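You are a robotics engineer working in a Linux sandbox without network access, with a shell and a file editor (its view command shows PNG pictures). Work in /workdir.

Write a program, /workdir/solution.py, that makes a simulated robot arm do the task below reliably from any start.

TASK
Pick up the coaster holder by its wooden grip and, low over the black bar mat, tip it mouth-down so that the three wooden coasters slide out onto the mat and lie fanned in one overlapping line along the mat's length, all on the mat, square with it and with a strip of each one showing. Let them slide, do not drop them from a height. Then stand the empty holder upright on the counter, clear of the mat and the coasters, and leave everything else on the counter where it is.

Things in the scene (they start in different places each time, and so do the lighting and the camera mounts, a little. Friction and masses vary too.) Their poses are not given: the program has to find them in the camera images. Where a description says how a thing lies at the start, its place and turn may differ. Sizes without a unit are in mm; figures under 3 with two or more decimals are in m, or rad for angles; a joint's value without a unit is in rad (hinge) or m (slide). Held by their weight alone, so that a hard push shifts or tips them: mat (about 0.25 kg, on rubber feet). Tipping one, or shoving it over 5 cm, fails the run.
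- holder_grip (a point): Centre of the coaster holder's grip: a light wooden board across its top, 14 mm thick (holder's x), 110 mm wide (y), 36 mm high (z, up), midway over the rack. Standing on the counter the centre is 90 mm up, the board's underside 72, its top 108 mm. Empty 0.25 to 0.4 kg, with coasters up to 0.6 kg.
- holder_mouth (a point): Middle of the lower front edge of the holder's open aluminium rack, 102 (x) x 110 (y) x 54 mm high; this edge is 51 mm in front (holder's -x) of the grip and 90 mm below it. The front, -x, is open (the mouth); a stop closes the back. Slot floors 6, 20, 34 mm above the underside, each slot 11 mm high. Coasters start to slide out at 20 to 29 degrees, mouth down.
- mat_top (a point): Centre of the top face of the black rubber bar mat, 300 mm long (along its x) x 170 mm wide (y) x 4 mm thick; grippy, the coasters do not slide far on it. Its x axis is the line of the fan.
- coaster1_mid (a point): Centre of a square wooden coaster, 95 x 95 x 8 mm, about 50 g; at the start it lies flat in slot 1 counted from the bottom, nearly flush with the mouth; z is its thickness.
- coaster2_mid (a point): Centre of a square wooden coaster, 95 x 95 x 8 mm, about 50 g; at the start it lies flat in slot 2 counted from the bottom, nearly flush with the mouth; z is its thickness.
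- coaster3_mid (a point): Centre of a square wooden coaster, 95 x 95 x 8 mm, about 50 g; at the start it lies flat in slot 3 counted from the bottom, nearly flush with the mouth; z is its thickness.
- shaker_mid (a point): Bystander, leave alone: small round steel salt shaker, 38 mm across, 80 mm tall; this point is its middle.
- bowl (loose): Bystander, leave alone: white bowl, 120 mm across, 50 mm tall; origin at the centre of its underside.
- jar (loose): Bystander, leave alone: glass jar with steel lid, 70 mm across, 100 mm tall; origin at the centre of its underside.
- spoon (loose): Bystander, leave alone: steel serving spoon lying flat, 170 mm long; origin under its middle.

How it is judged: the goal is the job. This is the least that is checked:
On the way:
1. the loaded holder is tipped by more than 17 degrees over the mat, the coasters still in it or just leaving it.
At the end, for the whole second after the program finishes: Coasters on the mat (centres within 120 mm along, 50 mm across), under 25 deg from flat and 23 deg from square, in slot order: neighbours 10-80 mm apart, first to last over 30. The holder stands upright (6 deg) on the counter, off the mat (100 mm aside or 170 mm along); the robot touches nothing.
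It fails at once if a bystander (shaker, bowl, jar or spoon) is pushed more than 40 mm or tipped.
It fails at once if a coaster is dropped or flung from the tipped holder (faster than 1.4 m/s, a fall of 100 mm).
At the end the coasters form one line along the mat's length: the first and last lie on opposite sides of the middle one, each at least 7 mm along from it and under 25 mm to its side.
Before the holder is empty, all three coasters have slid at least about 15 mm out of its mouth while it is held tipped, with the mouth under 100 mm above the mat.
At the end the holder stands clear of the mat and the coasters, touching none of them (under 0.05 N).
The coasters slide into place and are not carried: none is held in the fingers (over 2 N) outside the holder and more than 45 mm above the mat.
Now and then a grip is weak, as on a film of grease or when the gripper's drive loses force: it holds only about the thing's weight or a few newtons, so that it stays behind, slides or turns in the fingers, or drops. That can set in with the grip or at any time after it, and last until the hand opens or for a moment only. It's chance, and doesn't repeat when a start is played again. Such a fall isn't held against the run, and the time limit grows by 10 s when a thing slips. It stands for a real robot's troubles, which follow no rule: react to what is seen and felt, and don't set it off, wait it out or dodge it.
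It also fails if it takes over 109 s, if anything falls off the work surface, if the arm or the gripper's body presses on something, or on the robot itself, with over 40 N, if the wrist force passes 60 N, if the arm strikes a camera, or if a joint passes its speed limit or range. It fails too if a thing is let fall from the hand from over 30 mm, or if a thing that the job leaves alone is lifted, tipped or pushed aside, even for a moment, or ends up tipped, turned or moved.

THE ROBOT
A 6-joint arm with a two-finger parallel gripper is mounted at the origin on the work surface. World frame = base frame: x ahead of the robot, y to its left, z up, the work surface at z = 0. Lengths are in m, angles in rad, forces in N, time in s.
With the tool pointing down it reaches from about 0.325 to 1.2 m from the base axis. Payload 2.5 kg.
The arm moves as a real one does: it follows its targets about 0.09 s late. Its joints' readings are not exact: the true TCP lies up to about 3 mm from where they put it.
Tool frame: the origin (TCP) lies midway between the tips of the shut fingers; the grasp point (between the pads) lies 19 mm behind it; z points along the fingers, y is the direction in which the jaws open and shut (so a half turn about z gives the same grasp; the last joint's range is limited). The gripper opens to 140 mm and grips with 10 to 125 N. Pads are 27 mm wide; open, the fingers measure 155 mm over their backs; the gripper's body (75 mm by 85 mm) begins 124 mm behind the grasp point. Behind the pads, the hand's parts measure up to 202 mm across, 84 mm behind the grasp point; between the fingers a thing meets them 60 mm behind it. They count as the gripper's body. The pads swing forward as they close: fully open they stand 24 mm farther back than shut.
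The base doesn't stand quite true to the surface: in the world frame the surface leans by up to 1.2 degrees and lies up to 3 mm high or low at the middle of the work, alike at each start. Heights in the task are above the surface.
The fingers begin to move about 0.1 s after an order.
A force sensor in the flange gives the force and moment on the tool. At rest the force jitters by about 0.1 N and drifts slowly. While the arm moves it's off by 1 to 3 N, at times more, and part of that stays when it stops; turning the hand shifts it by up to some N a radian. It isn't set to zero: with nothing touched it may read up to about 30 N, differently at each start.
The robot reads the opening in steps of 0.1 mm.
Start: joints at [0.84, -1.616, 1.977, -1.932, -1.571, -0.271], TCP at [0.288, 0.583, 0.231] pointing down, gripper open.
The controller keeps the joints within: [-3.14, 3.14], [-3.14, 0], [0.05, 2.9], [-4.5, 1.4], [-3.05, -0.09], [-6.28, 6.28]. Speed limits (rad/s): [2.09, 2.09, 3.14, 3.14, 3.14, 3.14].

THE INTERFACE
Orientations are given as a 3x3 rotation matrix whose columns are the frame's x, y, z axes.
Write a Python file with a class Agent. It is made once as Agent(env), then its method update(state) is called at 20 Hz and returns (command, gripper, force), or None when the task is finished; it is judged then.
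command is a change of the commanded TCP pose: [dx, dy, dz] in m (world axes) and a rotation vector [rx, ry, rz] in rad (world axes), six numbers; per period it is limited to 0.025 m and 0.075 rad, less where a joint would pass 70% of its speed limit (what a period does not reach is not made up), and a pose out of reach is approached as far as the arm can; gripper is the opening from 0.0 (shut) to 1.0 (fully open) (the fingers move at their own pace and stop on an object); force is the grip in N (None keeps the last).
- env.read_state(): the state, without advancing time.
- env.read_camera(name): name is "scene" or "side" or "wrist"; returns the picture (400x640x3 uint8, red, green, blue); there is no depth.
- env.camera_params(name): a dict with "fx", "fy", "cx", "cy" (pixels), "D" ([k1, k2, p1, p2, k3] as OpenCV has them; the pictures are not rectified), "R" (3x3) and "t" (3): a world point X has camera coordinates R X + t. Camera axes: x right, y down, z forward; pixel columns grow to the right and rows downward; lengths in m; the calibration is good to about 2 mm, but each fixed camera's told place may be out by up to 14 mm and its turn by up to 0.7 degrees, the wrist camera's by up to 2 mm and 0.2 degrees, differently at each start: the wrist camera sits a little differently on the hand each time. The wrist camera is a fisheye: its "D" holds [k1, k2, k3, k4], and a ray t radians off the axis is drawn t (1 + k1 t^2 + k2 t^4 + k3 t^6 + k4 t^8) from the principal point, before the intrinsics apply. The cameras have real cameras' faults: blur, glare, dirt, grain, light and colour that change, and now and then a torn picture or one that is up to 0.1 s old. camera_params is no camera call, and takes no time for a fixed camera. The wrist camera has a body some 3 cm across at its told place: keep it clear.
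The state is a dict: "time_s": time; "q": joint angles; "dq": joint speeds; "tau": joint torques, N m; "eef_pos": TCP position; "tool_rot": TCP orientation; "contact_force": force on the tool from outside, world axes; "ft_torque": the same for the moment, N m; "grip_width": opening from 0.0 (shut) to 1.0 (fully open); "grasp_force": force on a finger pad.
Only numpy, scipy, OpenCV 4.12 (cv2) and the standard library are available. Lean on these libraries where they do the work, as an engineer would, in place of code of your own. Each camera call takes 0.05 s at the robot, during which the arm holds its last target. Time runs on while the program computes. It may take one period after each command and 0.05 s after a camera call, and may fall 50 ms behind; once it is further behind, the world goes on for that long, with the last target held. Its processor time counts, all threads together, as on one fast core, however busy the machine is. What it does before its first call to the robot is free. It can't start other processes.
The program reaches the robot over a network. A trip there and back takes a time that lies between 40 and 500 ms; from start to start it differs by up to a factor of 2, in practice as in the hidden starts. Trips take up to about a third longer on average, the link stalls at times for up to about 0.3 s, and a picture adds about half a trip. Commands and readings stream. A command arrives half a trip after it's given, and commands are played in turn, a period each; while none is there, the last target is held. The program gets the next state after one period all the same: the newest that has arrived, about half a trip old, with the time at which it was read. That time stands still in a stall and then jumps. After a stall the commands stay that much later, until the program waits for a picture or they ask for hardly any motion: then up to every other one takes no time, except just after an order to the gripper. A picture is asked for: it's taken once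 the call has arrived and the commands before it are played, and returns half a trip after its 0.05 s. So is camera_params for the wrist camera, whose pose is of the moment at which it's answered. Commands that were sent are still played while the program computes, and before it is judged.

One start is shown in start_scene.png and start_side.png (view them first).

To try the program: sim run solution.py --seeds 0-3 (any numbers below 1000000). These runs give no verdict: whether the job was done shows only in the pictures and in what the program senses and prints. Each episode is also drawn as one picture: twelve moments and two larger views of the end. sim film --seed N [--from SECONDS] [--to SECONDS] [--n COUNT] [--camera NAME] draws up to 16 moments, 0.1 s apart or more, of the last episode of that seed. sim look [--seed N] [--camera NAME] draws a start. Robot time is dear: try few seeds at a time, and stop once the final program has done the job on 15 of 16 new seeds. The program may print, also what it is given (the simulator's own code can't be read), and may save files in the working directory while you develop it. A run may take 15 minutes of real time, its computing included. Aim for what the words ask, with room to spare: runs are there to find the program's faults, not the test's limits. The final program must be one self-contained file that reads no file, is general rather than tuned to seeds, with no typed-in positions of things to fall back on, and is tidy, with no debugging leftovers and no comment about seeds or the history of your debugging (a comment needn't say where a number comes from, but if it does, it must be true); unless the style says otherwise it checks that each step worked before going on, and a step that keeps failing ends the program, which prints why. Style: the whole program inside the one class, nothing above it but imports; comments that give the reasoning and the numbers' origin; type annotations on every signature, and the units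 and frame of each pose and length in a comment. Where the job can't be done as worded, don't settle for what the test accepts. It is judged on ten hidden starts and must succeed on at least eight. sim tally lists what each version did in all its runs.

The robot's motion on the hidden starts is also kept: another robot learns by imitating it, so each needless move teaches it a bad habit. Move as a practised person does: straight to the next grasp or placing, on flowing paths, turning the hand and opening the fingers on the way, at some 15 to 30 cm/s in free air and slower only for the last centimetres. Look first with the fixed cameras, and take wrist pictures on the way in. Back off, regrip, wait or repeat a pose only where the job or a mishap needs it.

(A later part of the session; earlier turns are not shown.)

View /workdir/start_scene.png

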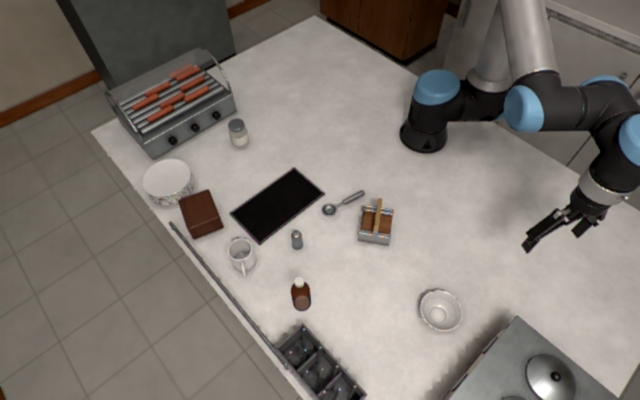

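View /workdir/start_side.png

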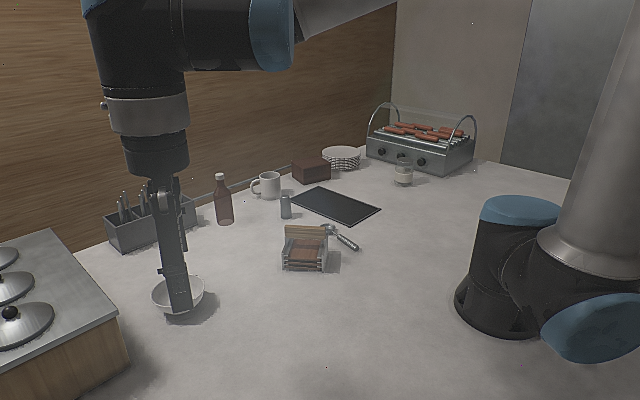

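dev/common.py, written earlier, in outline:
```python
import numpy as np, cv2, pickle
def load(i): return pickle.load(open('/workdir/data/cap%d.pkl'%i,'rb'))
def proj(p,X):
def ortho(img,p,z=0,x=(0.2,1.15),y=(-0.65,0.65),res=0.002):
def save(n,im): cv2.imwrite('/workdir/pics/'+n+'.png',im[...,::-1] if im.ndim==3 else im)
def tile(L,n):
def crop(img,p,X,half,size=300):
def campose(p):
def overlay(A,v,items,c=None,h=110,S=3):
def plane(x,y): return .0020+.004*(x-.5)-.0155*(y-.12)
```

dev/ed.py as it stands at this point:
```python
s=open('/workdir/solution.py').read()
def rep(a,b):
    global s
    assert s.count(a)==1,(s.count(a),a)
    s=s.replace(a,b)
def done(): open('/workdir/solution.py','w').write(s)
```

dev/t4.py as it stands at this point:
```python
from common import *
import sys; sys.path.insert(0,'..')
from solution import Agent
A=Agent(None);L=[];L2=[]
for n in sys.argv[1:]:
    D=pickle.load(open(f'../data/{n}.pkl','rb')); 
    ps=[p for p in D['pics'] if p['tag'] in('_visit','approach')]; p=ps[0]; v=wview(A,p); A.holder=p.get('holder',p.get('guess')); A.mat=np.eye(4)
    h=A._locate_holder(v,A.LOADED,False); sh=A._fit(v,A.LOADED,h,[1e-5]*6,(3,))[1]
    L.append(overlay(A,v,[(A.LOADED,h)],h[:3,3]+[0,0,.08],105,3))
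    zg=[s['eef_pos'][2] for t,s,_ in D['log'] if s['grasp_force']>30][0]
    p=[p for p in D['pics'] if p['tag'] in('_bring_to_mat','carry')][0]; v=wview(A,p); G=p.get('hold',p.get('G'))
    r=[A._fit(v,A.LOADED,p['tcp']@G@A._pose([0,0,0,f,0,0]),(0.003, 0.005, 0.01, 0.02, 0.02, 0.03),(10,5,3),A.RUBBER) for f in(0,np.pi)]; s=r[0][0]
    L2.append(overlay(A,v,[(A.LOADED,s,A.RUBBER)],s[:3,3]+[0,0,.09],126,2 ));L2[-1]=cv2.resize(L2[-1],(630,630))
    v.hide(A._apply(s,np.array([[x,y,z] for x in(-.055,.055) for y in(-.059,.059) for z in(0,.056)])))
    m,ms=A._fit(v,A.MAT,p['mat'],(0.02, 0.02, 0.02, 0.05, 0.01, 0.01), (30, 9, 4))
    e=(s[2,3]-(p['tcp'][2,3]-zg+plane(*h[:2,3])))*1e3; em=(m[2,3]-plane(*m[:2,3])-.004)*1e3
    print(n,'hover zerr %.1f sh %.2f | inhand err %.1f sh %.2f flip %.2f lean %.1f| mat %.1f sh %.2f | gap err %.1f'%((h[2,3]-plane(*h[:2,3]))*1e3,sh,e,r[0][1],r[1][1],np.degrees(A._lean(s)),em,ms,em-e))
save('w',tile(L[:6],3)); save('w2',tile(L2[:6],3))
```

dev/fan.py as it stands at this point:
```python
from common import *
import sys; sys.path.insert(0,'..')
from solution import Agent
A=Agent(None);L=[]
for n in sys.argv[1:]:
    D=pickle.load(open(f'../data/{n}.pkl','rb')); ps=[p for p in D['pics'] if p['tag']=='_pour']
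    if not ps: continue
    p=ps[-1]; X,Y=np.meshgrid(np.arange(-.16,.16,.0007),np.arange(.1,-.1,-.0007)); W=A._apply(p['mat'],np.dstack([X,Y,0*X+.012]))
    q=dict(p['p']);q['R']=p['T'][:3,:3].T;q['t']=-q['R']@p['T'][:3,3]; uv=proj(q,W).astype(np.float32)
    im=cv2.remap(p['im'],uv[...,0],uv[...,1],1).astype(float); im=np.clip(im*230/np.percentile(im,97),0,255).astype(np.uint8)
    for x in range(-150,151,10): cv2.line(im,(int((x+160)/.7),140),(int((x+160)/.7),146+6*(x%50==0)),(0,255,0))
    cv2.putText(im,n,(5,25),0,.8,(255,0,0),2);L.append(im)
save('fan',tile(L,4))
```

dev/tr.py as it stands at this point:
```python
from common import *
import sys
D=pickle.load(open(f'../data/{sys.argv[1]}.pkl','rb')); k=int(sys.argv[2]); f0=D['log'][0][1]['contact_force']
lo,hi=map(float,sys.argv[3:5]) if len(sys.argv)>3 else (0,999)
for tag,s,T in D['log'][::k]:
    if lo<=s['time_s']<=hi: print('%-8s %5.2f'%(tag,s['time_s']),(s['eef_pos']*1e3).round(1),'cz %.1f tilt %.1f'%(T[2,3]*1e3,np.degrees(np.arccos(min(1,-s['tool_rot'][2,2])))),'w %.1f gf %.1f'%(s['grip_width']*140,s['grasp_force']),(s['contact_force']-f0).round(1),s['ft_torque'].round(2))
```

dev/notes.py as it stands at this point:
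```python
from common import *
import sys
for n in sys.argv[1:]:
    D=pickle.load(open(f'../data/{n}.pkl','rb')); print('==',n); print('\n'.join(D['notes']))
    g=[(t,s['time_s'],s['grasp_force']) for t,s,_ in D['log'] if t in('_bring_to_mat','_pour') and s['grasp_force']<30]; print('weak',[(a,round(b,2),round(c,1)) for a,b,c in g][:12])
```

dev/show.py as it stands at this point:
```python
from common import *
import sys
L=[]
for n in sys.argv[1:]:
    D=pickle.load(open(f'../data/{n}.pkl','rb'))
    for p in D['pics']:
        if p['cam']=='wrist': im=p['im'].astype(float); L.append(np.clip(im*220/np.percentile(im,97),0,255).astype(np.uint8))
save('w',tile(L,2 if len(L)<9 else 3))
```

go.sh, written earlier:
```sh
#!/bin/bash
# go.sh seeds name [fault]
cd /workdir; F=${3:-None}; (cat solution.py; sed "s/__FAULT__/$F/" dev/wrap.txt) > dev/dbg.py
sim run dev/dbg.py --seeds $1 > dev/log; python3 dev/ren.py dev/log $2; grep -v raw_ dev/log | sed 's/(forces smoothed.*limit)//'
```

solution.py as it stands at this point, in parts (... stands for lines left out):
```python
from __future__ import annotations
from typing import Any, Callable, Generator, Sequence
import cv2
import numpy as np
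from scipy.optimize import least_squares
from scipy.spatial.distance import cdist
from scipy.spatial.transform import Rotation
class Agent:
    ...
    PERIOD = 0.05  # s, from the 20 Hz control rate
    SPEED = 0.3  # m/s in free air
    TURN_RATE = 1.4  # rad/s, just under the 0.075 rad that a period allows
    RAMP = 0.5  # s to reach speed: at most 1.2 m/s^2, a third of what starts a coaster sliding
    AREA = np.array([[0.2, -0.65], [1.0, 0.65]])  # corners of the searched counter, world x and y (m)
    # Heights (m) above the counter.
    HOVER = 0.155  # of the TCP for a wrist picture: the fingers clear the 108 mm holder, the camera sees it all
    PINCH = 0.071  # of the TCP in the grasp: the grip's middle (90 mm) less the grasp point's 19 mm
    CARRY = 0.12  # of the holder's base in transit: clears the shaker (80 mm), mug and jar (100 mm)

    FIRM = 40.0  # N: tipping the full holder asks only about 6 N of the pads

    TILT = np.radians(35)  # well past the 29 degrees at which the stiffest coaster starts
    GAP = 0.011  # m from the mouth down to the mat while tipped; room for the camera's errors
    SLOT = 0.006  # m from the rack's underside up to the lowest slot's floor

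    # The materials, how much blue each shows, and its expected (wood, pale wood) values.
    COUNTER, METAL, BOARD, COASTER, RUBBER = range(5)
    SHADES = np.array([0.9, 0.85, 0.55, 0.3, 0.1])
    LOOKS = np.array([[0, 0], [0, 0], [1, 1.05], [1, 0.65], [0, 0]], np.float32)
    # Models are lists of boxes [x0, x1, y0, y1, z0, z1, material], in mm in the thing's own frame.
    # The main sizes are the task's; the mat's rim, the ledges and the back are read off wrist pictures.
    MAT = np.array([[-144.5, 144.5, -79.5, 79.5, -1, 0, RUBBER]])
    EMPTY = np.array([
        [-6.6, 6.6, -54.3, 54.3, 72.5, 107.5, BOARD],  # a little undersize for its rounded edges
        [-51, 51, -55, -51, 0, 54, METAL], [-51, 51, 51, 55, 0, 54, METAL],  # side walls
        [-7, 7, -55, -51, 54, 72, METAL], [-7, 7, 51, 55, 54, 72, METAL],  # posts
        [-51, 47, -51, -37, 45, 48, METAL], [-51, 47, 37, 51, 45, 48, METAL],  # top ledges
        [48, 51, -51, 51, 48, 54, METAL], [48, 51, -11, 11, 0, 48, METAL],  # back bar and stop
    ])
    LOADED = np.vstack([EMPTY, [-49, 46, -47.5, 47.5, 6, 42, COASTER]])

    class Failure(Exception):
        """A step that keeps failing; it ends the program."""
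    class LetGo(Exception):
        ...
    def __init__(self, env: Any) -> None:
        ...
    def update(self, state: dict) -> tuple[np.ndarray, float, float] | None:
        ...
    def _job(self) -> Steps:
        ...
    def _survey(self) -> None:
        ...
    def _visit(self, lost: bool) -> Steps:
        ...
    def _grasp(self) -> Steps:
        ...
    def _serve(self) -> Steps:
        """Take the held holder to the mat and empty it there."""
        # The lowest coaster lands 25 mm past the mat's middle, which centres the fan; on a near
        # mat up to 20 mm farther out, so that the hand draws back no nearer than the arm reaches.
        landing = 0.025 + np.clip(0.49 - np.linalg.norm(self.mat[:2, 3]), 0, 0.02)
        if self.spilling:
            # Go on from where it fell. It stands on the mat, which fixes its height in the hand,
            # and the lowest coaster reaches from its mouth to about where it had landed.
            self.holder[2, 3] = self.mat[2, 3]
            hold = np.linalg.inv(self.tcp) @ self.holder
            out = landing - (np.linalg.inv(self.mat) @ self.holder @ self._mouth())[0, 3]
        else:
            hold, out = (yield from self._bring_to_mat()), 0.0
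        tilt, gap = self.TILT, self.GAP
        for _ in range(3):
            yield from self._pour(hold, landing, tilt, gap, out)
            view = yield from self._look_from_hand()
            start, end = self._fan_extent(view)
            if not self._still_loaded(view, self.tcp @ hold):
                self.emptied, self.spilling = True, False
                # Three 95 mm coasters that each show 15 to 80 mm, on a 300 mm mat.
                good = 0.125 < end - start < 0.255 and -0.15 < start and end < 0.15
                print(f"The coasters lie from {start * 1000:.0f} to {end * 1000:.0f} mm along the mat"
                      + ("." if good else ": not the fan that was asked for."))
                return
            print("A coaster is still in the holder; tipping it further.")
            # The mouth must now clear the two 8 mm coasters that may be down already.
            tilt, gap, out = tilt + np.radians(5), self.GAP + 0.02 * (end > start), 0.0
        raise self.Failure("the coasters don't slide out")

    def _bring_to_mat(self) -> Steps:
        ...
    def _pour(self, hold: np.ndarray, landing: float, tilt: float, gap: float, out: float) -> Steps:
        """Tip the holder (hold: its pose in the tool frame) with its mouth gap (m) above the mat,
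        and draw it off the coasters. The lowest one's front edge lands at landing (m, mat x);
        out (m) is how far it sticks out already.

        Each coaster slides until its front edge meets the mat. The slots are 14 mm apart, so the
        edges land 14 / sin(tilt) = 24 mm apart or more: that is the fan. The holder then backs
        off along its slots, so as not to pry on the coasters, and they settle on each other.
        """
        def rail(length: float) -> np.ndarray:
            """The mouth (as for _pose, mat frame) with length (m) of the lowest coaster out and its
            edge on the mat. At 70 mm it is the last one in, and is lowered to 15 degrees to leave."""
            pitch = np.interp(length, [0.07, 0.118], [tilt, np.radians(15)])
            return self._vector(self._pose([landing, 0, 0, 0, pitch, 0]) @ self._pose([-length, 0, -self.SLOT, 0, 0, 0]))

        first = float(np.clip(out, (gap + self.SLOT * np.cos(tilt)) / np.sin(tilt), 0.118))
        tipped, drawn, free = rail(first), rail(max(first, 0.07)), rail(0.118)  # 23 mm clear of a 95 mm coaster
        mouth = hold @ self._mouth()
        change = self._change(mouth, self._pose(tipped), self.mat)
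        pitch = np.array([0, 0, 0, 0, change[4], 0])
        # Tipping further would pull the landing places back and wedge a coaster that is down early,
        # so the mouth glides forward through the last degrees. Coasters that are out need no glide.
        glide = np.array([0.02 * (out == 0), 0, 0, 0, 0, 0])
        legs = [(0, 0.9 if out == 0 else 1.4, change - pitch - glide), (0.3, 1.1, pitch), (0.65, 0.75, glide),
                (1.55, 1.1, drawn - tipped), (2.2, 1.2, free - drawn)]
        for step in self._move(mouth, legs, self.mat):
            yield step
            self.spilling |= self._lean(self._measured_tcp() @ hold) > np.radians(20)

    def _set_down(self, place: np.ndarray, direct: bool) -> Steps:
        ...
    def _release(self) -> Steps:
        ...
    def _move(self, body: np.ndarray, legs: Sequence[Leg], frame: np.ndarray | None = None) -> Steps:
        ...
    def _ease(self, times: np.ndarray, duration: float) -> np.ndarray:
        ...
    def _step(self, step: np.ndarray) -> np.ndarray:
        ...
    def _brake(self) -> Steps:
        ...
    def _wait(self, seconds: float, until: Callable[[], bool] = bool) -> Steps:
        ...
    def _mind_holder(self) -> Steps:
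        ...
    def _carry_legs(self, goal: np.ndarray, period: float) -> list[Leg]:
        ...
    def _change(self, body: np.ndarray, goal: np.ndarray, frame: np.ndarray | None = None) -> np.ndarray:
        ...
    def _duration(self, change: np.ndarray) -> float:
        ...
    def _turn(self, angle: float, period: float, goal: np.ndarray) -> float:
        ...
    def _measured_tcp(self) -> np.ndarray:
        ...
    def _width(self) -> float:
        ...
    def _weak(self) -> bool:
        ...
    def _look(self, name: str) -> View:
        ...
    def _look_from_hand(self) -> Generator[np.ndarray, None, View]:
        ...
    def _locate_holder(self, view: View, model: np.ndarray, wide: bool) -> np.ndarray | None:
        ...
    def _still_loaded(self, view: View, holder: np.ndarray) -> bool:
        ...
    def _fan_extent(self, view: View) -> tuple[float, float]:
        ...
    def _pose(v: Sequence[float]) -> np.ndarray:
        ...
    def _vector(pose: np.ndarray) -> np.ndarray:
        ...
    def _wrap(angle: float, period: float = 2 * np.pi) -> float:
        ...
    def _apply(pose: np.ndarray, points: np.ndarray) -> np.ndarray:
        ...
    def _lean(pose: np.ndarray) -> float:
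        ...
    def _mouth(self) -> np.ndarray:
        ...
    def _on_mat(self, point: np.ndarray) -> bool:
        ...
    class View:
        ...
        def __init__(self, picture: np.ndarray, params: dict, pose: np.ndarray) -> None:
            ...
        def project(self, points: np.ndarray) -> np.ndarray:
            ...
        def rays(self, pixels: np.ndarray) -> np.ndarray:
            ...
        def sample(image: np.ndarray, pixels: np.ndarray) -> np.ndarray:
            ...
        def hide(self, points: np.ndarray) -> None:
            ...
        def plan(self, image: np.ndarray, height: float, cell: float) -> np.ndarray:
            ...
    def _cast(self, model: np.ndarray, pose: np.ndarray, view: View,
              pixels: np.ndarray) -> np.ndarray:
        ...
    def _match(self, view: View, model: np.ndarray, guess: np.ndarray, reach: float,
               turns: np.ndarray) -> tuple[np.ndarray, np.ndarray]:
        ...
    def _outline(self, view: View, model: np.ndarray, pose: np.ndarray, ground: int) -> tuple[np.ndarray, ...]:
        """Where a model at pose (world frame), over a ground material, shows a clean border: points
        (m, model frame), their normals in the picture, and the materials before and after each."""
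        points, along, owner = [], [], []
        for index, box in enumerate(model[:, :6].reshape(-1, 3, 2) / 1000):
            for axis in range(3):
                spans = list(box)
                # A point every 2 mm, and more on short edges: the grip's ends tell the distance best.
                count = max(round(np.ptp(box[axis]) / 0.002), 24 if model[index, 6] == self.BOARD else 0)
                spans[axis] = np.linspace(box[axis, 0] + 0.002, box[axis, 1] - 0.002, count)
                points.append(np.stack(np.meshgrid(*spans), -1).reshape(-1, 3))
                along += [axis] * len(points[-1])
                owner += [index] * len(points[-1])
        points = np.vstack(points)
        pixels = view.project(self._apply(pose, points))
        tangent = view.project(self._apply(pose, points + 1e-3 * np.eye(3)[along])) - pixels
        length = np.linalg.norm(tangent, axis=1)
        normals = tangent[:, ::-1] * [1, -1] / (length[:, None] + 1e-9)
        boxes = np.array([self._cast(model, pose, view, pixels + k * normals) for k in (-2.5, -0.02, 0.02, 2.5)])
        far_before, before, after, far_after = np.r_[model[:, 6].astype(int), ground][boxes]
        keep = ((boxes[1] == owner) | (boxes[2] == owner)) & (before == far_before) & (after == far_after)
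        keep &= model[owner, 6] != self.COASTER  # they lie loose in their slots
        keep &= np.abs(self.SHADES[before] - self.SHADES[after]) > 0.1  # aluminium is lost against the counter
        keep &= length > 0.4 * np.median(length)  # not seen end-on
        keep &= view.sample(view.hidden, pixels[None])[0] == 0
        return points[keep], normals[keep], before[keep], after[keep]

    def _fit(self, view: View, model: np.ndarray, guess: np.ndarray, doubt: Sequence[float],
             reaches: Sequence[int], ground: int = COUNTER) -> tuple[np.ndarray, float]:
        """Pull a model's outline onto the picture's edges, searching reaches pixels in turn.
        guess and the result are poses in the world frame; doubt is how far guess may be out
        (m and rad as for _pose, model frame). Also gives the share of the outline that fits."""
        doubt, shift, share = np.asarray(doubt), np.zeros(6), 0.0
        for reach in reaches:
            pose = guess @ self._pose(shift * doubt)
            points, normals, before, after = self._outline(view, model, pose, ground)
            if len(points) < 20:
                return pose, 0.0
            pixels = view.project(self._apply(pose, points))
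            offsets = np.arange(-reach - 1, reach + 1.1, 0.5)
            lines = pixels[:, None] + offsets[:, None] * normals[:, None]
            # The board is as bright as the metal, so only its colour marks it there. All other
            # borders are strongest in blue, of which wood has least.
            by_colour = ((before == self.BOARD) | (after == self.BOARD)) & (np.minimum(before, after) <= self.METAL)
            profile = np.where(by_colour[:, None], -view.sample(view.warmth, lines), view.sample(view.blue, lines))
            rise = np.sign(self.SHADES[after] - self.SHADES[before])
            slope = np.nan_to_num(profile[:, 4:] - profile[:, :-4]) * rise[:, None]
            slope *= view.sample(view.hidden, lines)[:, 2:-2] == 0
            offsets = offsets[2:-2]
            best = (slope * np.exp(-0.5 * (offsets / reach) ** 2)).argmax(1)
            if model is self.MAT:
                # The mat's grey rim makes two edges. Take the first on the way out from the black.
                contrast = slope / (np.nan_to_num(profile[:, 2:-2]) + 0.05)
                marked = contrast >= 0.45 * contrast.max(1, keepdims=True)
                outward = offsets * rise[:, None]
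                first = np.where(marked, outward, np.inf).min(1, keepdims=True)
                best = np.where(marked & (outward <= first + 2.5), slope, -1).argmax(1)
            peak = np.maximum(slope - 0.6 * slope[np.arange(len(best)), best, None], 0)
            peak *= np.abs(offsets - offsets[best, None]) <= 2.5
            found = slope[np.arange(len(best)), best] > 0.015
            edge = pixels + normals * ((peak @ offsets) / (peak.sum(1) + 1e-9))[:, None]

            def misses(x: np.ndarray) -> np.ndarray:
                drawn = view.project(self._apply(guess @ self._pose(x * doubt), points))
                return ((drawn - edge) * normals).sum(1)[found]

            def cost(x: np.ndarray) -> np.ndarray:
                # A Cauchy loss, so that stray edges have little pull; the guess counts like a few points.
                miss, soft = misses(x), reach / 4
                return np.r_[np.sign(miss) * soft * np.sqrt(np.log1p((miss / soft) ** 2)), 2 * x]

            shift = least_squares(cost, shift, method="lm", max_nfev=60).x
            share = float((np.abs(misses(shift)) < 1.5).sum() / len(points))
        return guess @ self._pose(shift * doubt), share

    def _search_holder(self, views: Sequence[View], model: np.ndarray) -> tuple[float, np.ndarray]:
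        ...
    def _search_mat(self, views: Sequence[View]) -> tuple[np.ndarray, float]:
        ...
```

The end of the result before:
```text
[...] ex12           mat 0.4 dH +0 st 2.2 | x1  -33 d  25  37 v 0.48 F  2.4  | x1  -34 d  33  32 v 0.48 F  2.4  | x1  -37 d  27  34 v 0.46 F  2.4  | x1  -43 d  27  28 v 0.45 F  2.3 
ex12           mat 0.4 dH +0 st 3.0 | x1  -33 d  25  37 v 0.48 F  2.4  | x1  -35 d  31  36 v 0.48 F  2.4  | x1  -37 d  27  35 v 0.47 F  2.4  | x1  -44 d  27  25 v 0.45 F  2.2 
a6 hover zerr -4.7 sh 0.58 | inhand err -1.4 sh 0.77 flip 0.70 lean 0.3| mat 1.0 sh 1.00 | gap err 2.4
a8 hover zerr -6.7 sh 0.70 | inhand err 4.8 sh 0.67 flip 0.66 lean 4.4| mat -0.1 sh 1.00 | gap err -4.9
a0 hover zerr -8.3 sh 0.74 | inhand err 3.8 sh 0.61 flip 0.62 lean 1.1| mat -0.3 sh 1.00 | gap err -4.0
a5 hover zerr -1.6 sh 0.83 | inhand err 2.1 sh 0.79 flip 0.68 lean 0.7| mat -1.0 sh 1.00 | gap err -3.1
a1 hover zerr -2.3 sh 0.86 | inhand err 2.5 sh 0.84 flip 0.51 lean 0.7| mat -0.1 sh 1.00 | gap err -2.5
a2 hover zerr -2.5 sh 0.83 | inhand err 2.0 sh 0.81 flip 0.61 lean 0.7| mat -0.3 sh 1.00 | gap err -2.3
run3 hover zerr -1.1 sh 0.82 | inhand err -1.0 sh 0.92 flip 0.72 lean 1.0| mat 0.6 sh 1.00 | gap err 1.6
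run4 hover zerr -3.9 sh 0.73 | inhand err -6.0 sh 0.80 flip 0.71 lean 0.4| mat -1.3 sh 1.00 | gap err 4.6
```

```bash
cd /workdir/dev; cat > t5.py <<'E'
from common import *
import sys; sys.path.insert(0,'..')
from solution import Agent
from collections import defaultdict
A=Agent(None);R=defaultdict(list)
def resid(v,T,g,key):
    P,N,b,a=A._outline(v,A.LOADED,T,g); px=v.project(A._apply(T,P)); off=np.arange(-6,6.1,.25); ln=px[:,None]+off[:,None]*N[:,None]
    col=((b==2)|(a==2))&(np.minimum(a,b)<=1); pr=np.where(col[:,None],-v.sample(v.warmth,ln),v.sample(v.blue,ln))*np.sign(A.SHADES[a]-A.SHADES[b])[:,None]
    sl=np.nan_to_num(pr[:,8:]-pr[:,:-8]); o=off[4:-4][sl.argmax(1)]; E=defaultdict(list)
    sy=np.sign(((v.eye-T[:3,3])@T[:3,:3])[1])
    for p,n,oo,bb,aa in zip(P*1e3,N,o,b,a):
        on=[np.isclose(abs(p[k]),abs(A.LOADED[:,2*k:2*k+2])).any() for k in range(3)]
        if sum(on)!=2: continue
        k=0 if on[0] and not on[1] else 1 if on[1] and not on[0] else -1
        if k<0: continue
        J=(v.project(A._apply(T,(p+np.eye(3)[k])/1e3))-v.project(A._apply(T,p/1e3)))@n
        E[('x' if k==0 else 'y',round(p[k]*(sy if k else 1),1),round(p[2],1),tuple(sorted((int(bb),int(aa)))))].append(oo/J*(sy if k else 1))
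    for k,e in E.items():
        if len(e)>=4: R[(key,)+k].append(round(float(np.median(e)),1))
for n in sys.argv[1:]:
    D=pickle.load(open(f'../data/{n}.pkl','rb')); 
    p=[p for p in D['pics'] if p['tag'] in('_visit','approach')][0]; v=wview(A,p); A.holder=p.get('holder',p.get('guess')); A.mat=np.eye(4)
    h=A._locate_holder(v,A.LOADED,False); x=A._vector(h); g=A._pose([x[0],x[1],plane(*x[:2]),0,-.004,-.0155])@A._pose([0,0,0,x[3],0,0])
    h=A._fit(v,A.LOADED,g,(.01,.01,1e-5,.1,1e-5,1e-5),(8,4,3))[0]; resid(v,h,0,'hover')
    zg=[s['eef_pos'][2] for t,s,_ in D['log'] if s['grasp_force']>30][0]
    p=[p for p in D['pics'] if p['tag'] in('_bring_to_mat','carry')][0]; v=wview(A,p); G=p.get('hold',p.get('G'))
    g=p['tcp']@G; g[2,3]=p['tcp'][2,3]-zg+plane(*h[:2,3])
    s=A._fit(v,A.LOADED,g,(.003,.005,1e-5,.02,.003,.005),(10,5,3),A.RUBBER)[0]; resid(v,s,A.RUBBER,'hand')
for k in sorted(R): print(k[:2],float(k[2]),float(k[3]),k[4],'med %.1f'%np.median(R[k]),R[k])
E
python3 t5.py a6 a8 a0 a5 a1 a2 run4
```

```text
('hand', 'x') -51.0 48.0 (1, 4) med -1.2 [-2.0, -1.3, -2.0, -0.9, -1.2, -0.6, -0.9]
('hand', 'x') -6.6 107.5 (1, 2) med -0.5 [-0.8, -0.7, -0.7, -0.1, -0.3, -0.1]
('hand', 'x') -6.6 107.5 (2, 3) med -0.3 [0.8, -0.2, -0.4, -0.3, -0.7, -0.4, 0.9]
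('hand', 'x') -6.6 107.5 (2, 4) med 1.2 [-2.4, 1.5, 1.2, 1.9, 1.3, -1.9, -2.4]
('hand', 'x') 6.6 107.5 (1, 2) med -0.3 [-0.3, -0.4]
('hand', 'x') 6.6 107.5 (2, 3) med 0.1 [-0.1, 0.0, 0.0, 1.0, 0.5, 0.1, 0.2]
('hand', 'x') 6.6 107.5 (2, 4) med 2.2 [2.5, 0.6, 2.5, 0.6, 1.9, 2.5]
('hand', 'x') 48.0 48.0 (1, 4) med -0.3 [-0.4, -0.3, -1.0, -0.2, -0.3, 0.0, -0.6]
('hand', 'x') 51.0 54.0 (1, 4) med 0.1 [0.0, 0.3, 0.1, 0.3, 0.2, 0.1, -0.1]
('hand', 'y') -54.3 107.5 (2, 4) med -2.8 [2.9, -2.8, -2.8, -2.9, -1.3, -2.8, -2.3]
('hand', 'y') 37.0 48.0 (1, 3) med 0.3 [0.3, -0.1, 0.3, -0.1, 0.5, 0.0, 0.7]
('hand', 'y') 54.3 72.5 (1, 2) med 0.4 [0.0, 0.5, -2.1, 0.4, 0.4, 0.4, -0.2]
('hand', 'y') 55.0 0.0 (1, 4) med 0.0 [0.0, 0.0, -0.3, 0.2, -0.5, 0.0, 0.0]
('hover', 'x') -6.6 72.5 (1, 2) med 0.1 [0.4, -0.3]
('hover', 'x') -6.6 72.5 (2, 3) med 1.8 [2.2, 1.4]
('hover', 'x') -6.6 107.5 (0, 2) med -0.2 [0.5, -0.7, -0.3, 0.0, -0.2, -0.2]
('hover', 'x') -6.6 107.5 (1, 2) med -0.2 [0.2, -0.2, -0.3, 0.2, -0.2]
('hover', 'x') -6.6 107.5 (2, 3) med -0.3 [0.3, -0.3, -0.2, -0.5, -0.3]
('hover', 'x') 6.6 72.5 (1, 2) med 0.0 [-0.9, 0.8, 0.0]
('hover', 'x') 6.6 72.5 (2, 3) med 0.5 [-3.2, 0.5, 1.2]
('hover', 'x') 6.6 107.5 (0, 2) med 0.1 [-0.7, 0.3, 0.3, 0.0]
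('hover', 'x') 6.6 107.5 (1, 2) med 0.0 [-0.5, 0.2, 0.3, -0.2]
('hover', 'x') 6.6 107.5 (2, 3) med 0.2 [0.3, 0.2, 0.2, 0.2]
('hover', 'y') -54.3 107.5 (0, 2) med 0.6 [-0.2, 0.9, 0.4, 0.6, 0.6, 0.4, 0.7]
('hover', 'y') -37.0 45.0 (1, 3) med -1.6 [-2.2, -0.4, -1.3, -0.8, -2.0, -1.6, -1.7]
('hover', 'y') 37.0 48.0 (1, 3) med 0.2 [0.6, 0.2, 0.0, 0.2, 0.2, 0.2, -0.2]
('hover', 'y') 54.3 72.5 (1, 2) med -1.5 [-3.6, -1.8, -3.3, -0.2, -1.2, -0.5]
```

```bash
cd /workdir/dev; python3 - <<'E'
from ed import *
rep('''            # The board is as bright as the metal, so only its colour marks it there. All other
            # borders are strongest in blue, of which wood has least.
            by_colour = ((before == self.BOARD) | (after == self.BOARD)) & (np.minimum(before, after) <= self.METAL)
            profile = np.where(by_colour[:, None], -view.sample(view.warmth, lines), view.sample(view.blue, lines))
            rise = np.sign(self.SHADES[after] - self.SHADES[before])
''','''            # Against anything but a coaster, the grip's board is told by its colour. The other
            # borders are strongest in blue, of which wood has least.
            by_colour = ((before == self.BOARD) | (after == self.BOARD)) & (before != self.COASTER) & (after != self.COASTER)
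            profile = np.where(by_colour[:, None], view.sample(view.warmth, lines), view.sample(view.blue, lines))
            rise = np.where(np.where(by_colour, after == self.BOARD, self.SHADES[after] > self.SHADES[before]), 1, -1)
''')
rep("[-6.6, 6.6, -54.3, 54.3, 72.5, 107.5, BOARD]","[-6.8, 6.8, -53.8, 53.8, 72.5, 107.5, BOARD]")
rep("[-51, 47, -51, -37, 45, 48, METAL], [-51, 47, 37, 51, 45, 48, METAL]","[-52, 47, -51, -38, 45, 48, METAL], [-52, 47, 38, 51, 45, 48, METAL]")
rep("TILT = np.radians(35)  # well past the 29 degrees at which the stiffest coaster starts","TILT = np.radians(33)  # 4 degrees past the 29 at which the stiffest coaster starts")
rep("GAP = 0.011","GAP = 0.01")
rep('''        # The lowest coaster lands 25 mm past the mat's middle, which centres the fan; on a near
        # mat up to 20 mm farther out, so that the hand draws back no nearer than the arm reaches.
        landing = 0.025 + np.clip(0.49 - np.linalg.norm(self.mat[:2, 3]), 0, 0.02)''','''        # The lowest coaster lands 10 mm past the mat's middle, which centres the fan; on a near
        # mat up to 30 mm farther out, so that the hand draws back no nearer than the arm reaches.
        landing = 0.01 + np.clip(0.475 - np.linalg.norm(self.mat[:2, 3]), 0, 0.03)''')
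rep("24 mm apart or more","26 mm apart or so")
rep("lowered to 15 degrees to leave","lowered to 13 degrees to leave"); rep("[tilt, np.radians(15)]","[tilt, np.radians(13)]")
a=s.index("        pitch = np.array([0, 0, 0, 0, change[4], 0])"); b=s.index("        for step in self._move(mouth, legs, self.mat):")
rep(s[a:b],'''        if out > 0:
            legs, end = [(0, 1.6, change)], 1.6  # coasters that are out turn about their front edges
        else:
            # Come down to 17 degrees, where nothing slides yet, and go on at 6 degrees a second:
            # tipped briskly, a slick top coaster gathers speed and skids on past the others.
            # More tilt pulls the landing places back and would wedge a coaster that is down
            # already, so the mouth glides 20 mm forward meanwhile.
            slow = np.array([0.02, 0, 0, 0, tipped[4] - np.radians(17), 0])
            end = 0.6 + slow[4] / np.radians(6) + self.RAMP
            legs = [(0, 1.0, change - slow), (0.6, end - 0.6, slow)]
        legs += [(end - 0.2, 1.1, drawn - tipped), (end + 0.45, 1.2, free - drawn)]
''')
done()
E
python3 t4.py a6 a8 a0 a5 a1 a2 run3 run4;  ./go.sh 5-10 b; python3 t4.py b5 b6 b7 b8 b9 b10; python3 fan.py b5 b6 b7 b8 b9 b10
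```

View /workdir/pics/fan.png

```text
a6 hover zerr -2.8 sh 0.82 | inhand err 1.2 sh 0.93 flip 0.81 lean 0.3| mat 1.0 sh 1.00 | gap err -0.2
a8 hover zerr -5.5 sh 0.85 | inhand err 1.9 sh 0.95 flip 0.73 lean 4.7| mat -0.1 sh 1.00 | gap err -2.0
a0 hover zerr -5.9 sh 0.89 | inhand err -3.2 sh 0.80 flip 0.72 lean 1.0| mat -0.3 sh 1.00 | gap err 3.0
a5 hover zerr -2.1 sh 0.99 | inhand err -0.1 sh 0.84 flip 0.67 lean 0.8| mat -1.0 sh 1.00 | gap err -0.9
a1 hover zerr -1.9 sh 1.00 | inhand err 2.3 sh 0.91 flip 0.77 lean 4.5| mat -0.1 sh 1.00 | gap err -2.4
a2 hover zerr -2.7 sh 1.00 | inhand err -0.4 sh 0.83 flip 0.67 lean 1.1| mat -0.3 sh 1.00 | gap err 0.1
run3 hover zerr -1.2 sh 0.97 | inhand err 0.6 sh 0.88 flip 0.65 lean 1.1| mat 0.6 sh 1.00 | gap err -0.0
run4 hover zerr -3.9 sh 0.82 | inhand err -1.9 sh 0.95 flip 0.78 lean 0.3| mat -1.3 sh 1.00 | gap err 0.6
seed 5: ran (21.52 s, 0.49 s of it while the program computed)
  peaks : {'wrist_N': 14.31, 'joint_speed': 0.58}
  printed:
    The coasters lie from -78 to 80 mm along the mat.
    Done: the holder is empty and stands where it stood.
seed 6: ran (23.32 s, 0.45 s of it while the program computed)
  peaks : {'wrist_N': 28.34, 'joint_speed': 0.3}
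  printed:
    The coasters lie from -74 to 82 mm along the mat.
    Done: the holder is empty and stands where it stood.
seed 7: ran (21.39 s, 0.47 s of it while the program computed)
  peaks : {'wrist_N': 15.94, 'joint_speed': 0.37}
  printed:
    The coasters lie from 0 to 0 mm along the mat: not the fan that was asked for.
    Done: the holder is empty and stands where it stood.
seed 8: ran (23.36 s, 0.43 s of it while the program computed)
  peaks : {'wrist_N': 31.33, 'joint_speed': 0.62}
  printed:
    The coasters lie from -82 to 74 mm along the mat.
    Done: the holder is empty and stands where it stood.
seed 9: ran (22.52 s, 0.49 s of it while the program computed)
  peaks : {'wrist_N': 30.99, 'joint_speed': 0.58}
  printed:
    The coasters lie from -88 to 66 mm along the mat.
    Done: the holder is empty and stands where it stood.
seed 10: ran (23.07 s, 0.48 s of it while the program computed)
  peaks : {'wrist_N': 19.39, 'joint_speed': 0.56}
  printed:
    The coasters lie from -76 to 88 mm along the mat.
    Done: the holder is empty and stands where it stood.
seed 5 drawn, picture: /workdir/pics/film_48_5.png
seed 6 drawn, picture: /workdir/pics/film_48_6.png
seed 7 drawn, picture: /workdir/pics/film_48_7.png
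seed 8 drawn, picture: /workdir/pics/film_48_8.png
seed 9 drawn, picture: /workdir/pics/film_48_9.png
seed 10 drawn, picture: /workdir/pics/film_48_10.png
6 run
b5 hover zerr -2.2 sh 0.99 | inhand err -0.1 sh 0.83 flip 0.66 lean 0.7| mat -1.2 sh 1.00 | gap err -1.1
b6 hover zerr -2.1 sh 0.80 | inhand err 1.1 sh 0.94 flip 0.78 lean 0.2| mat 1.1 sh 1.00 | gap err -0.0
b7 hover zerr -1.1 sh 0.97 | inhand err 1.2 sh 0.85 flip 0.66 lean 1.0| mat 0.1 sh 1.00 | gap err -1.1
b8 hover zerr -5.5 sh 0.86 | inhand err 2.1 sh 0.94 flip 0.71 lean 4.6| mat -0.1 sh 1.00 | gap err -2.2
b9 hover zerr -0.2 sh 0.93 | inhand err -2.0 sh 0.92 flip 0.72 lean 4.3| mat -0.1 sh 1.00 | gap err 1.9
b10 hover zerr -3.0 sh 0.87 | inhand err 0.5 sh 0.88 flip 0.72 lean 4.4| mat -0.9 sh 1.00 | gap err -1.4
```

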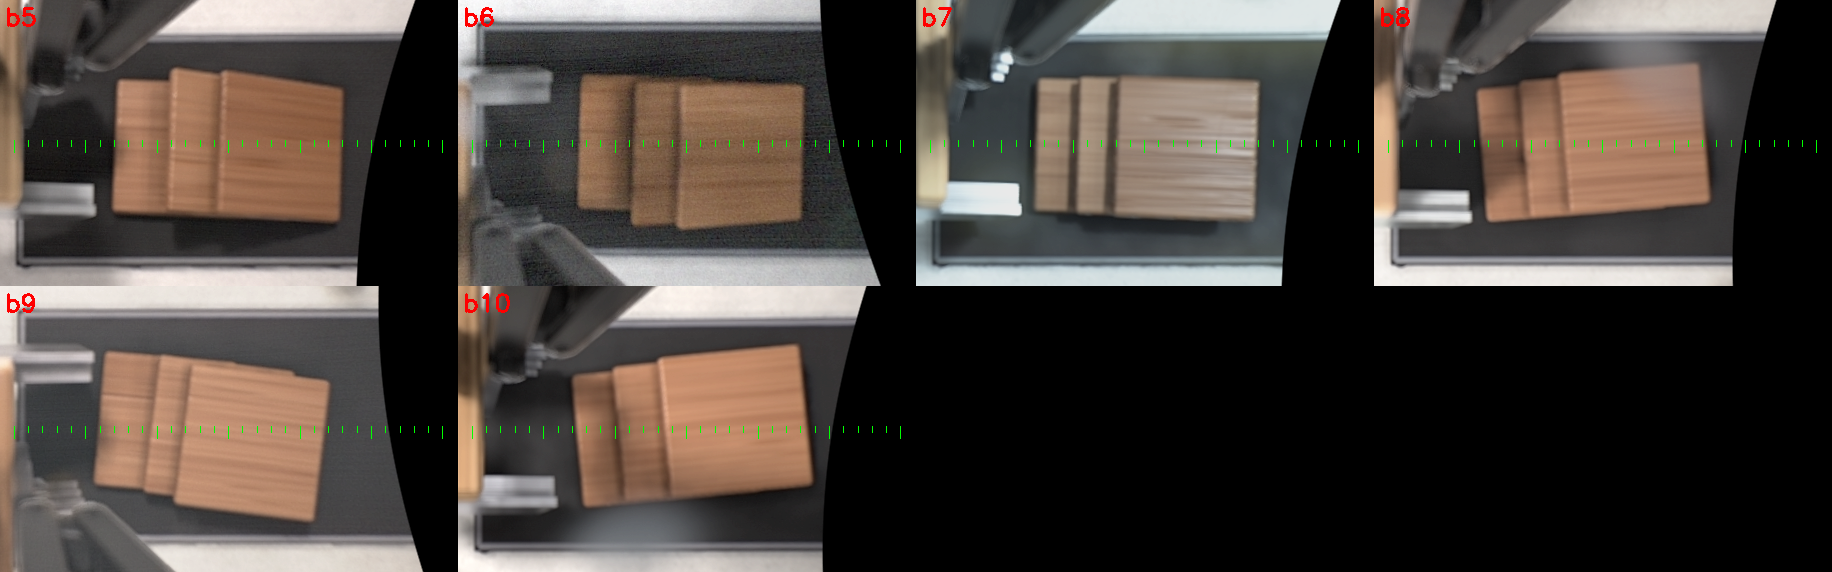

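```bash
cd /workdir/dev; python3 - <<'E'
from ed import *
rep('''        keep &= np.abs(self.SHADES''','''        keep &= (model[owner, 6] != self.METAL) | (points[:, 2] > 0.04)  # low down the rack is in shade
        keep &= np.abs(self.SHADES''')
done()
E
python3 t4.py a0 a1 a2 run3 run4 b5 b6 b7 b8 b9 b10; for n in b8 b9; do python3 tr.py $n 1 > /tmp/x; grep -B8 -A9 -m1 _release /tmp/x; done
python3 - <<'E'
from common import *
import sys; sys.path.insert(0,'..')
from solution import Agent
A=Agent(None)
for n in 'a0 a1 a2 b5 b6 b7 b8 b9 b10'.split():
    D=pickle.load(open(f'../data/{n}.pkl','rb')); p=[p for p in D['pics'] if p['tag']=='_pour'][-1]; v=wview(A,p)
    al,ac=np.meshgrid(np.arange(-.1,.11,.015),np.arange(-.03,.03,.005)); px=v.project(A._apply(p['mat'],np.dstack([al,ac,0*al+.008])))
    print(n,np.median(v.sample(v.wood,px),0).round(2),np.median(v.sample(v.light,px),0).round(2))
    x,y=np.meshgrid(np.arange(0.018,0.042,0.003),np.arange(-0.03,0.03,0.003))
    for q in (p,[p for p in D['pics'] if p['tag'] in('_bring_to_mat',)][0]):
        v=wview(A,q); px=v.project(A._apply(q['tcp']@q['hold'],np.dstack([x,y,0*x+.028]))); print('   rack',np.median(v.sample(v.wood,px)[v.sample(v.hidden,px)==0]),end='')
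    print()
E
```

```text
a0 hover zerr -5.9 sh 0.89 | inhand err -2.9 sh 0.76 flip 0.68 lean 0.8| mat -0.3 sh 1.00 | gap err 2.6
a1 hover zerr -1.9 sh 1.00 | inhand err 1.7 sh 0.92 flip 0.74 lean 2.0| mat -0.1 sh 1.00 | gap err -1.8
a2 hover zerr -2.7 sh 1.00 | inhand err -0.9 sh 0.97 flip 0.80 lean 3.7| mat -0.3 sh 1.00 | gap err 0.5
run3 hover zerr -1.2 sh 0.97 | inhand err 0.6 sh 0.98 flip 0.73 lean 3.1| mat 0.6 sh 1.00 | gap err 0.0
run4 hover zerr -3.9 sh 0.82 | inhand err -1.9 sh 0.93 flip 0.75 lean 1.3| mat -1.2 sh 1.00 | gap err 0.6
b5 hover zerr -2.2 sh 0.99 | inhand err -0.1 sh 0.93 flip 0.69 lean 2.8| mat -1.2 sh 1.00 | gap err -1.1
b6 hover zerr -2.1 sh 0.80 | inhand err 1.1 sh 0.91 flip 0.75 lean 1.6| mat 1.1 sh 1.00 | gap err -0.0
b7 hover zerr -1.1 sh 0.97 | inhand err 1.2 sh 0.90 flip 0.70 lean 2.6| mat 0.1 sh 1.00 | gap err -1.1
b8 hover zerr -5.5 sh 0.86 | inhand err 1.7 sh 0.98 flip 0.72 lean 3.4| mat -0.1 sh 1.00 | gap err -1.8
b9 hover zerr -0.2 sh 0.93 | inhand err -2.6 sh 0.92 flip 0.67 lean 2.8| mat -0.1 sh 1.00 | gap err 2.5
b10 hover zerr -3.0 sh 0.87 | inhand err 0.1 sh 0.90 flip 0.60 lean 1.9| mat -0.9 sh 1.00 | gap err -1.0
_set_down 19.40 [ 501.2 -256.3  125.8] cz 73.1 tilt 0.0 w 13.0 gf 39.5 [ 7.5  6.9 -1.1] [-0.03 -0.23  0.11]
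_set_down 19.44 [ 501.2 -256.2  116.3] cz 73.0 tilt 0.0 w 13.0 gf 39.5 [ 6.3  7.3 -2.5] [-0.02 -0.22  0.12]
_set_down 19.50 [ 501.  -256.1  104. ] cz 72.8 tilt 0.0 w 13.0 gf 39.4 [ 6.9  6.6 -4. ] [-0.03 -0.22  0.12]
_set_down 19.54 [ 501.  -256.    96.3] cz 72.6 tilt 0.1 w 13.0 gf 39.4 [ 7.9  6.6 -3.8] [-0.01 -0.21  0.11]
_set_down 19.60 [ 500.8 -255.9   87.2] cz 72.4 tilt 0.1 w 13.7 gf 12.3 [ 6.3  7.6 -4.1] [-0.13 -0.32  0.12]
_set_down 19.65 [ 500.9 -255.9   81.4] cz 72.1 tilt 0.1 w 13.8 gf 7.2 [ 5.9  6.5 -2.6] [-0.07 -0.24  0.12]
_set_down 19.70 [ 500.8 -255.9   77.4] cz 71.9 tilt 0.1 w 13.8 gf 7.1 [ 6.3  7.6 -3.3] [-0.01 -0.2   0.12]
_set_down 19.75 [ 500.9 -255.9   74.9] cz 71.6 tilt 0.1 w 13.8 gf 7.6 [6.7 8.  1.3] [ 0.23 -0.39  0.12]
_release 19.79 [ 501.  -256.    73.9] cz 71.6 tilt 0.0 w 13.8 gf 10.9 [ 3.7  9.6 11.7] [0.78 0.58 0.1 ]
_release 19.85 [ 501.5 -256.5   73.8] cz 71.6 tilt 0.0 w 13.8 gf 11.6 [ 3.3 10.4 14.6] [0.94 0.85 0.09]
_release 19.90 [ 501.6 -256.6   73.8] cz 71.6 tilt 0.1 w 13.8 gf 11.6 [ 2.6 10.5 14.9] [0.98 0.91 0.08]
_release 19.93 [ 501.6 -256.6   73.7] cz 71.6 tilt 0.1 w 13.8 gf 11.8 [ 2.4 10.9 15.5] [1.03 0.96 0.08]
_release 19.99 [ 501.8 -256.8   73.6] cz 71.6 tilt 0.1 w 13.8 gf 12.6 [ 1.9 11.3 17.2] [1.16 1.04 0.08]
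_release 20.05 [ 501.8 -256.8   73.5] cz 71.6 tilt 0.1 w 13.8 gf 13.7 [ 1.3 11.9 19.1] [1.33 1.17 0.09]
_release 20.10 [ 501.9 -256.9   73.4] cz 71.6 tilt 0.1 w 13.8 gf 14.5 [ 1.  12.1 21.6] [1.52 1.3  0.09]
_release 20.14 [ 502.  -257.    73.3] cz 71.6 tilt 0.1 w 14.0 gf 15.4 [ 0.5 12.6 24.2] [1.65 1.43 0.09]
_release 20.20 [ 502.1 -257.1   73.2] cz 71.6 tilt 0.1 w 14.0 gf 16.3 [-0.8 13.4 29.3] [2.   1.86 0.08]
_release 20.25 [ 502.2 -257.2   73.2] cz 71.6 tilt 0.2 w 14.0 gf 16.5 [-0.5 13.7 30.3] [2.1  1.94 0.09]
_set_down 18.50 [679.7 207.8 155.5] cz 74.1 tilt 0.0 w 12.5 gf 42.1 [-2.1  3.2 -1.9] [ 0.2  -0.03 -0.17]
_set_down 18.55 [679.7 207.9 144.5] cz 72.7 tilt 0.0 w 12.5 gf 42.1 [-2.1  3.2 -2.8] [ 0.16 -0.01 -0.16]
_set_down 18.59 [679.6 207.9 134.9] cz 72.1 tilt 0.0 w 12.5 gf 42.1 [-1.3  3.6 -2.8] [ 0.16  0.01 -0.17]
_set_down 18.65 [679.5 207.9 121.3] cz 72.0 tilt 0.0 w 12.5 gf 42.1 [-2.3  2.  -3.5] [ 0.16  0.01 -0.17]
_set_down 18.70 [679.4 207.8 110.1] cz 71.9 tilt 0.0 w 12.5 gf 42.1 [-1.2  2.5 -4.2] [ 0.16  0.02 -0.17]
_set_down 18.74 [679.3 207.8 101.5] cz 71.7 tilt 0.1 w 12.5 gf 42.1 [-1.5  2.4 -3.9] [ 0.15  0.   -0.17]
_set_down 18.80 [679.1 207.8  91. ] cz 71.5 tilt 0.1 w 13.4 gf 18.9 [-2.1  2.1 -4.4] [ 0.11  0.05 -0.17]
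_set_down 18.83 [679.  207.8  86.1] cz 71.3 tilt 0.1 w 13.7 gf 8.8 [-2.2  2.5 -3.9] [ 0.15 -0.01 -0.17]
_release 18.90 [678.9 207.8  78.6] cz 71.3 tilt 0.1 w 13.7 gf 9.1 [-5.1  6.7  4.6] [ 1.73  0.95 -0.17]
_release 18.95 [679.4 207.8  75.6] cz 71.3 tilt 0.0 w 13.8 gf 13.4 [-9.3  1.5 23.8] [-0.78  2.68 -0.29]
_release 18.99 [680.1 207.8  74.6] cz 71.3 tilt 0.0 w 13.8 gf 13.8 [-9.3  0.9 24.5] [-0.95  2.65 -0.28]
_release 19.05 [680.5 207.7  73.8] cz 71.3 tilt 0.1 w 13.8 gf 14.1 [-9.6  0.1 25.8] [-1.1   2.72 -0.26]
_release 19.10 [680.7 207.8  73.6] cz 71.3 tilt 0.1 w 13.8 gf 14.3 [-9.9 -0.  26.1] [-1.    2.81 -0.27]
_release 19.15 [680.9 207.8  73.6] cz 71.3 tilt 0.2 w 13.8 gf 14.6 [-10.3   0.7  27.9] [-0.88  3.02 -0.27]
_release 19.18 [680.9 207.8  73.6] cz 71.3 tilt 0.2 w 13.8 gf 14.7 [-10.5   0.5  29. ] [-0.85  3.13 -0.26]
_release 19.25 [681.  207.8  73.5] cz 71.3 tilt 0.2 w 13.8 gf 14.5 [-9.2  0.4 26. ] [-0.87  2.72 -0.25]
_release 19.28 [681.  207.8  73.4] cz 71.3 tilt 0.2 w 13.8 gf 14.7 [-9.1  0.9 28. ] [-0.89  2.74 -0.25]
_release 19.35 [681.1 207.9  73.3] cz 71.3 tilt 0.2 w 16.1 gf 0.0 [-1.7  2.2  1.4] [ 0.02  0.02 -0.16]
a0 [0.   0.   0.93 1.   0.82 0.95 0.69 0.74 0.74 0.75 0.79 0.82 1.   0.   0.  ] [0.32 0.35 0.74 0.59 0.81 0.77 0.84 0.84 0.83 0.83 0.83 0.82 0.69 0.42 0.42]
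   rack 0.0   rack 0.69102925
a1 [0.   0.   0.65 0.85 0.8  0.88 0.87 0.88 0.9  0.91 0.92 0.93 0.93 0.    nan] [0.15 0.17 0.39 0.46 0.53 0.52 0.58 0.57 0.57 0.57 0.57 0.56 0.54 0.25  nan]
   rack 0.0   rack 0.74449056
a2 [0.   0.   0.   0.54 0.99 0.92 0.9  0.89 0.88 0.89 0.9  0.9  0.93 0.89 0.  ] [0.25 0.27 0.34 0.45 0.6  0.68 0.63 0.68 0.68 0.69 0.67 0.65 0.64 0.63 0.32]
   rack 0.0   rack 0.8407069
b5 [0.   0.   0.84 0.88 0.81 0.93 1.   1.   1.   1.   1.   1.   0.89 0.    nan] [0.12 0.13 0.57 0.52 0.56 0.56 0.43 0.48 0.47 0.46 0.46 0.45 0.37 0.23  nan]
   rack 0.0   rack 0.68485564
b6 [0.   0.   1.   1.   0.68 0.95 0.91 0.98 1.   1.   1.   0.98 0.92 0.    nan] [0.25 0.27 0.5  0.43 0.24 0.42 0.35 0.44 0.44 0.43 0.42 0.42 0.42 0.19  nan]
   rack 0.0   rack 0.60508895
b7 [0.   0.   0.63 0.59 0.53 0.52 0.48 0.44 0.38 0.31 0.19 0.17 0.27 0.    nan] [0.32 0.29 0.64 0.6  0.69 0.38 0.65 0.65 0.66 0.69 0.75 0.73 0.52 0.3   nan]
   rack 0.0   rack 0.48283267
b8 [0.   0.38 0.86 0.82 0.92 0.87 0.93 0.93 0.92 0.91 0.91 0.91 0.   0.    nan] [0.16 0.25 0.39 0.43 0.56 0.57 0.58 0.57 0.57 0.57 0.55 0.54 0.2  0.23  nan]
   rack 0.0   rack 0.9157944
b9 [0.   0.72 0.79 0.73 0.76 0.79 0.79 0.8  0.82 0.8  0.81 0.78 0.   0.   0.  ] [0.27 0.58 0.65 0.54 0.63 0.67 0.66 0.66 0.65 0.64 0.64 0.61 0.31 0.32 0.31]
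   rack 0.0   rack 0.70782304
b10 [0.   0.   1.   0.94 0.94 0.99 0.98 0.99 0.99 0.99 1.   1.   1.   0.    nan] [0.22 0.21 0.45 0.35 0.41 0.47 0.56 0.55 0.55 0.54 0.52 0.52 0.52 0.18  nan]
   rack 0.0   rack 0.9503994
```

```bash
cd /workdir/dev; python3 tr.py b9 1 | awk '{for(i=1;i<=NF;i++) if($i=="gf"){g=$(i+1)}; if (g-p>3||p-g>3) print; p=g}' | cut -c1-120; python3 notes.py b9; python3 show.py b9
```

View /workdir/pics/w.png

```text
_bring_to_mat  6.02 [679.6 207.9  72.4] cz 72.3 tilt 0.2 w 12.8 gf 39.7 [-2.2 -0.8  1.9] [-0.1  -0.08  0.2 ]
_bring_to_mat  6.67 [678.5 207.9  83. ] cz 183.5 tilt 0.1 w 12.5 gf 41.9 [-3.3 -0.8 -7.3] [-0.19 -0.16  0.22]
_set_down 18.80 [679.1 207.8  91. ] cz 71.5 tilt 0.1 w 13.4 gf 18.9 [-2.1  2.1 -4.4] [ 0.11  0.05 -0.17]
_set_down 18.83 [679.  207.8  86.1] cz 71.3 tilt 0.1 w 13.7 gf 8.8 [-2.2  2.5 -3.9] [ 0.15 -0.01 -0.17]
_release 18.95 [679.4 207.8  75.6] cz 71.3 tilt 0.0 w 13.8 gf 13.4 [-9.3  1.5 23.8] [-0.78  2.68 -0.29]
_release 19.35 [681.1 207.9  73.3] cz 71.3 tilt 0.2 w 16.1 gf 0.0 [-1.7  2.2  1.4] [ 0.02  0.02 -0.16]
== b9
 fit mat [624.7, -117.9, 27.7, 9.3, -0.0, -0.0] share 1.00  zerr 17.5
_visit match 0.87
_visit fit holder [679.5, 207.8, 1.1, 69.3, 0.0, -0.2] share 0.93  zerr -0.2
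_bring_to_mat fit holder [574.8, -153.4, 61.9, -170.7, -0.4, 4.3] share 0.92  zerr 55.4
_bring_to_mat fit holder [574.6, -153.4, 61.9, 9.2, 0.5, -4.3] share 0.72  zerr 55.4
_bring_to_mat fit mat [622.7, -148.5, 10.5, 9.2, 0.2, -0.5] share 1.00  zerr -0.1
_visit match 0.96
_visit fit holder [680.7, 208.2, -0.1, -110.9, -0.0, -0.0] share 1.00  zerr -1.5
weak []
```

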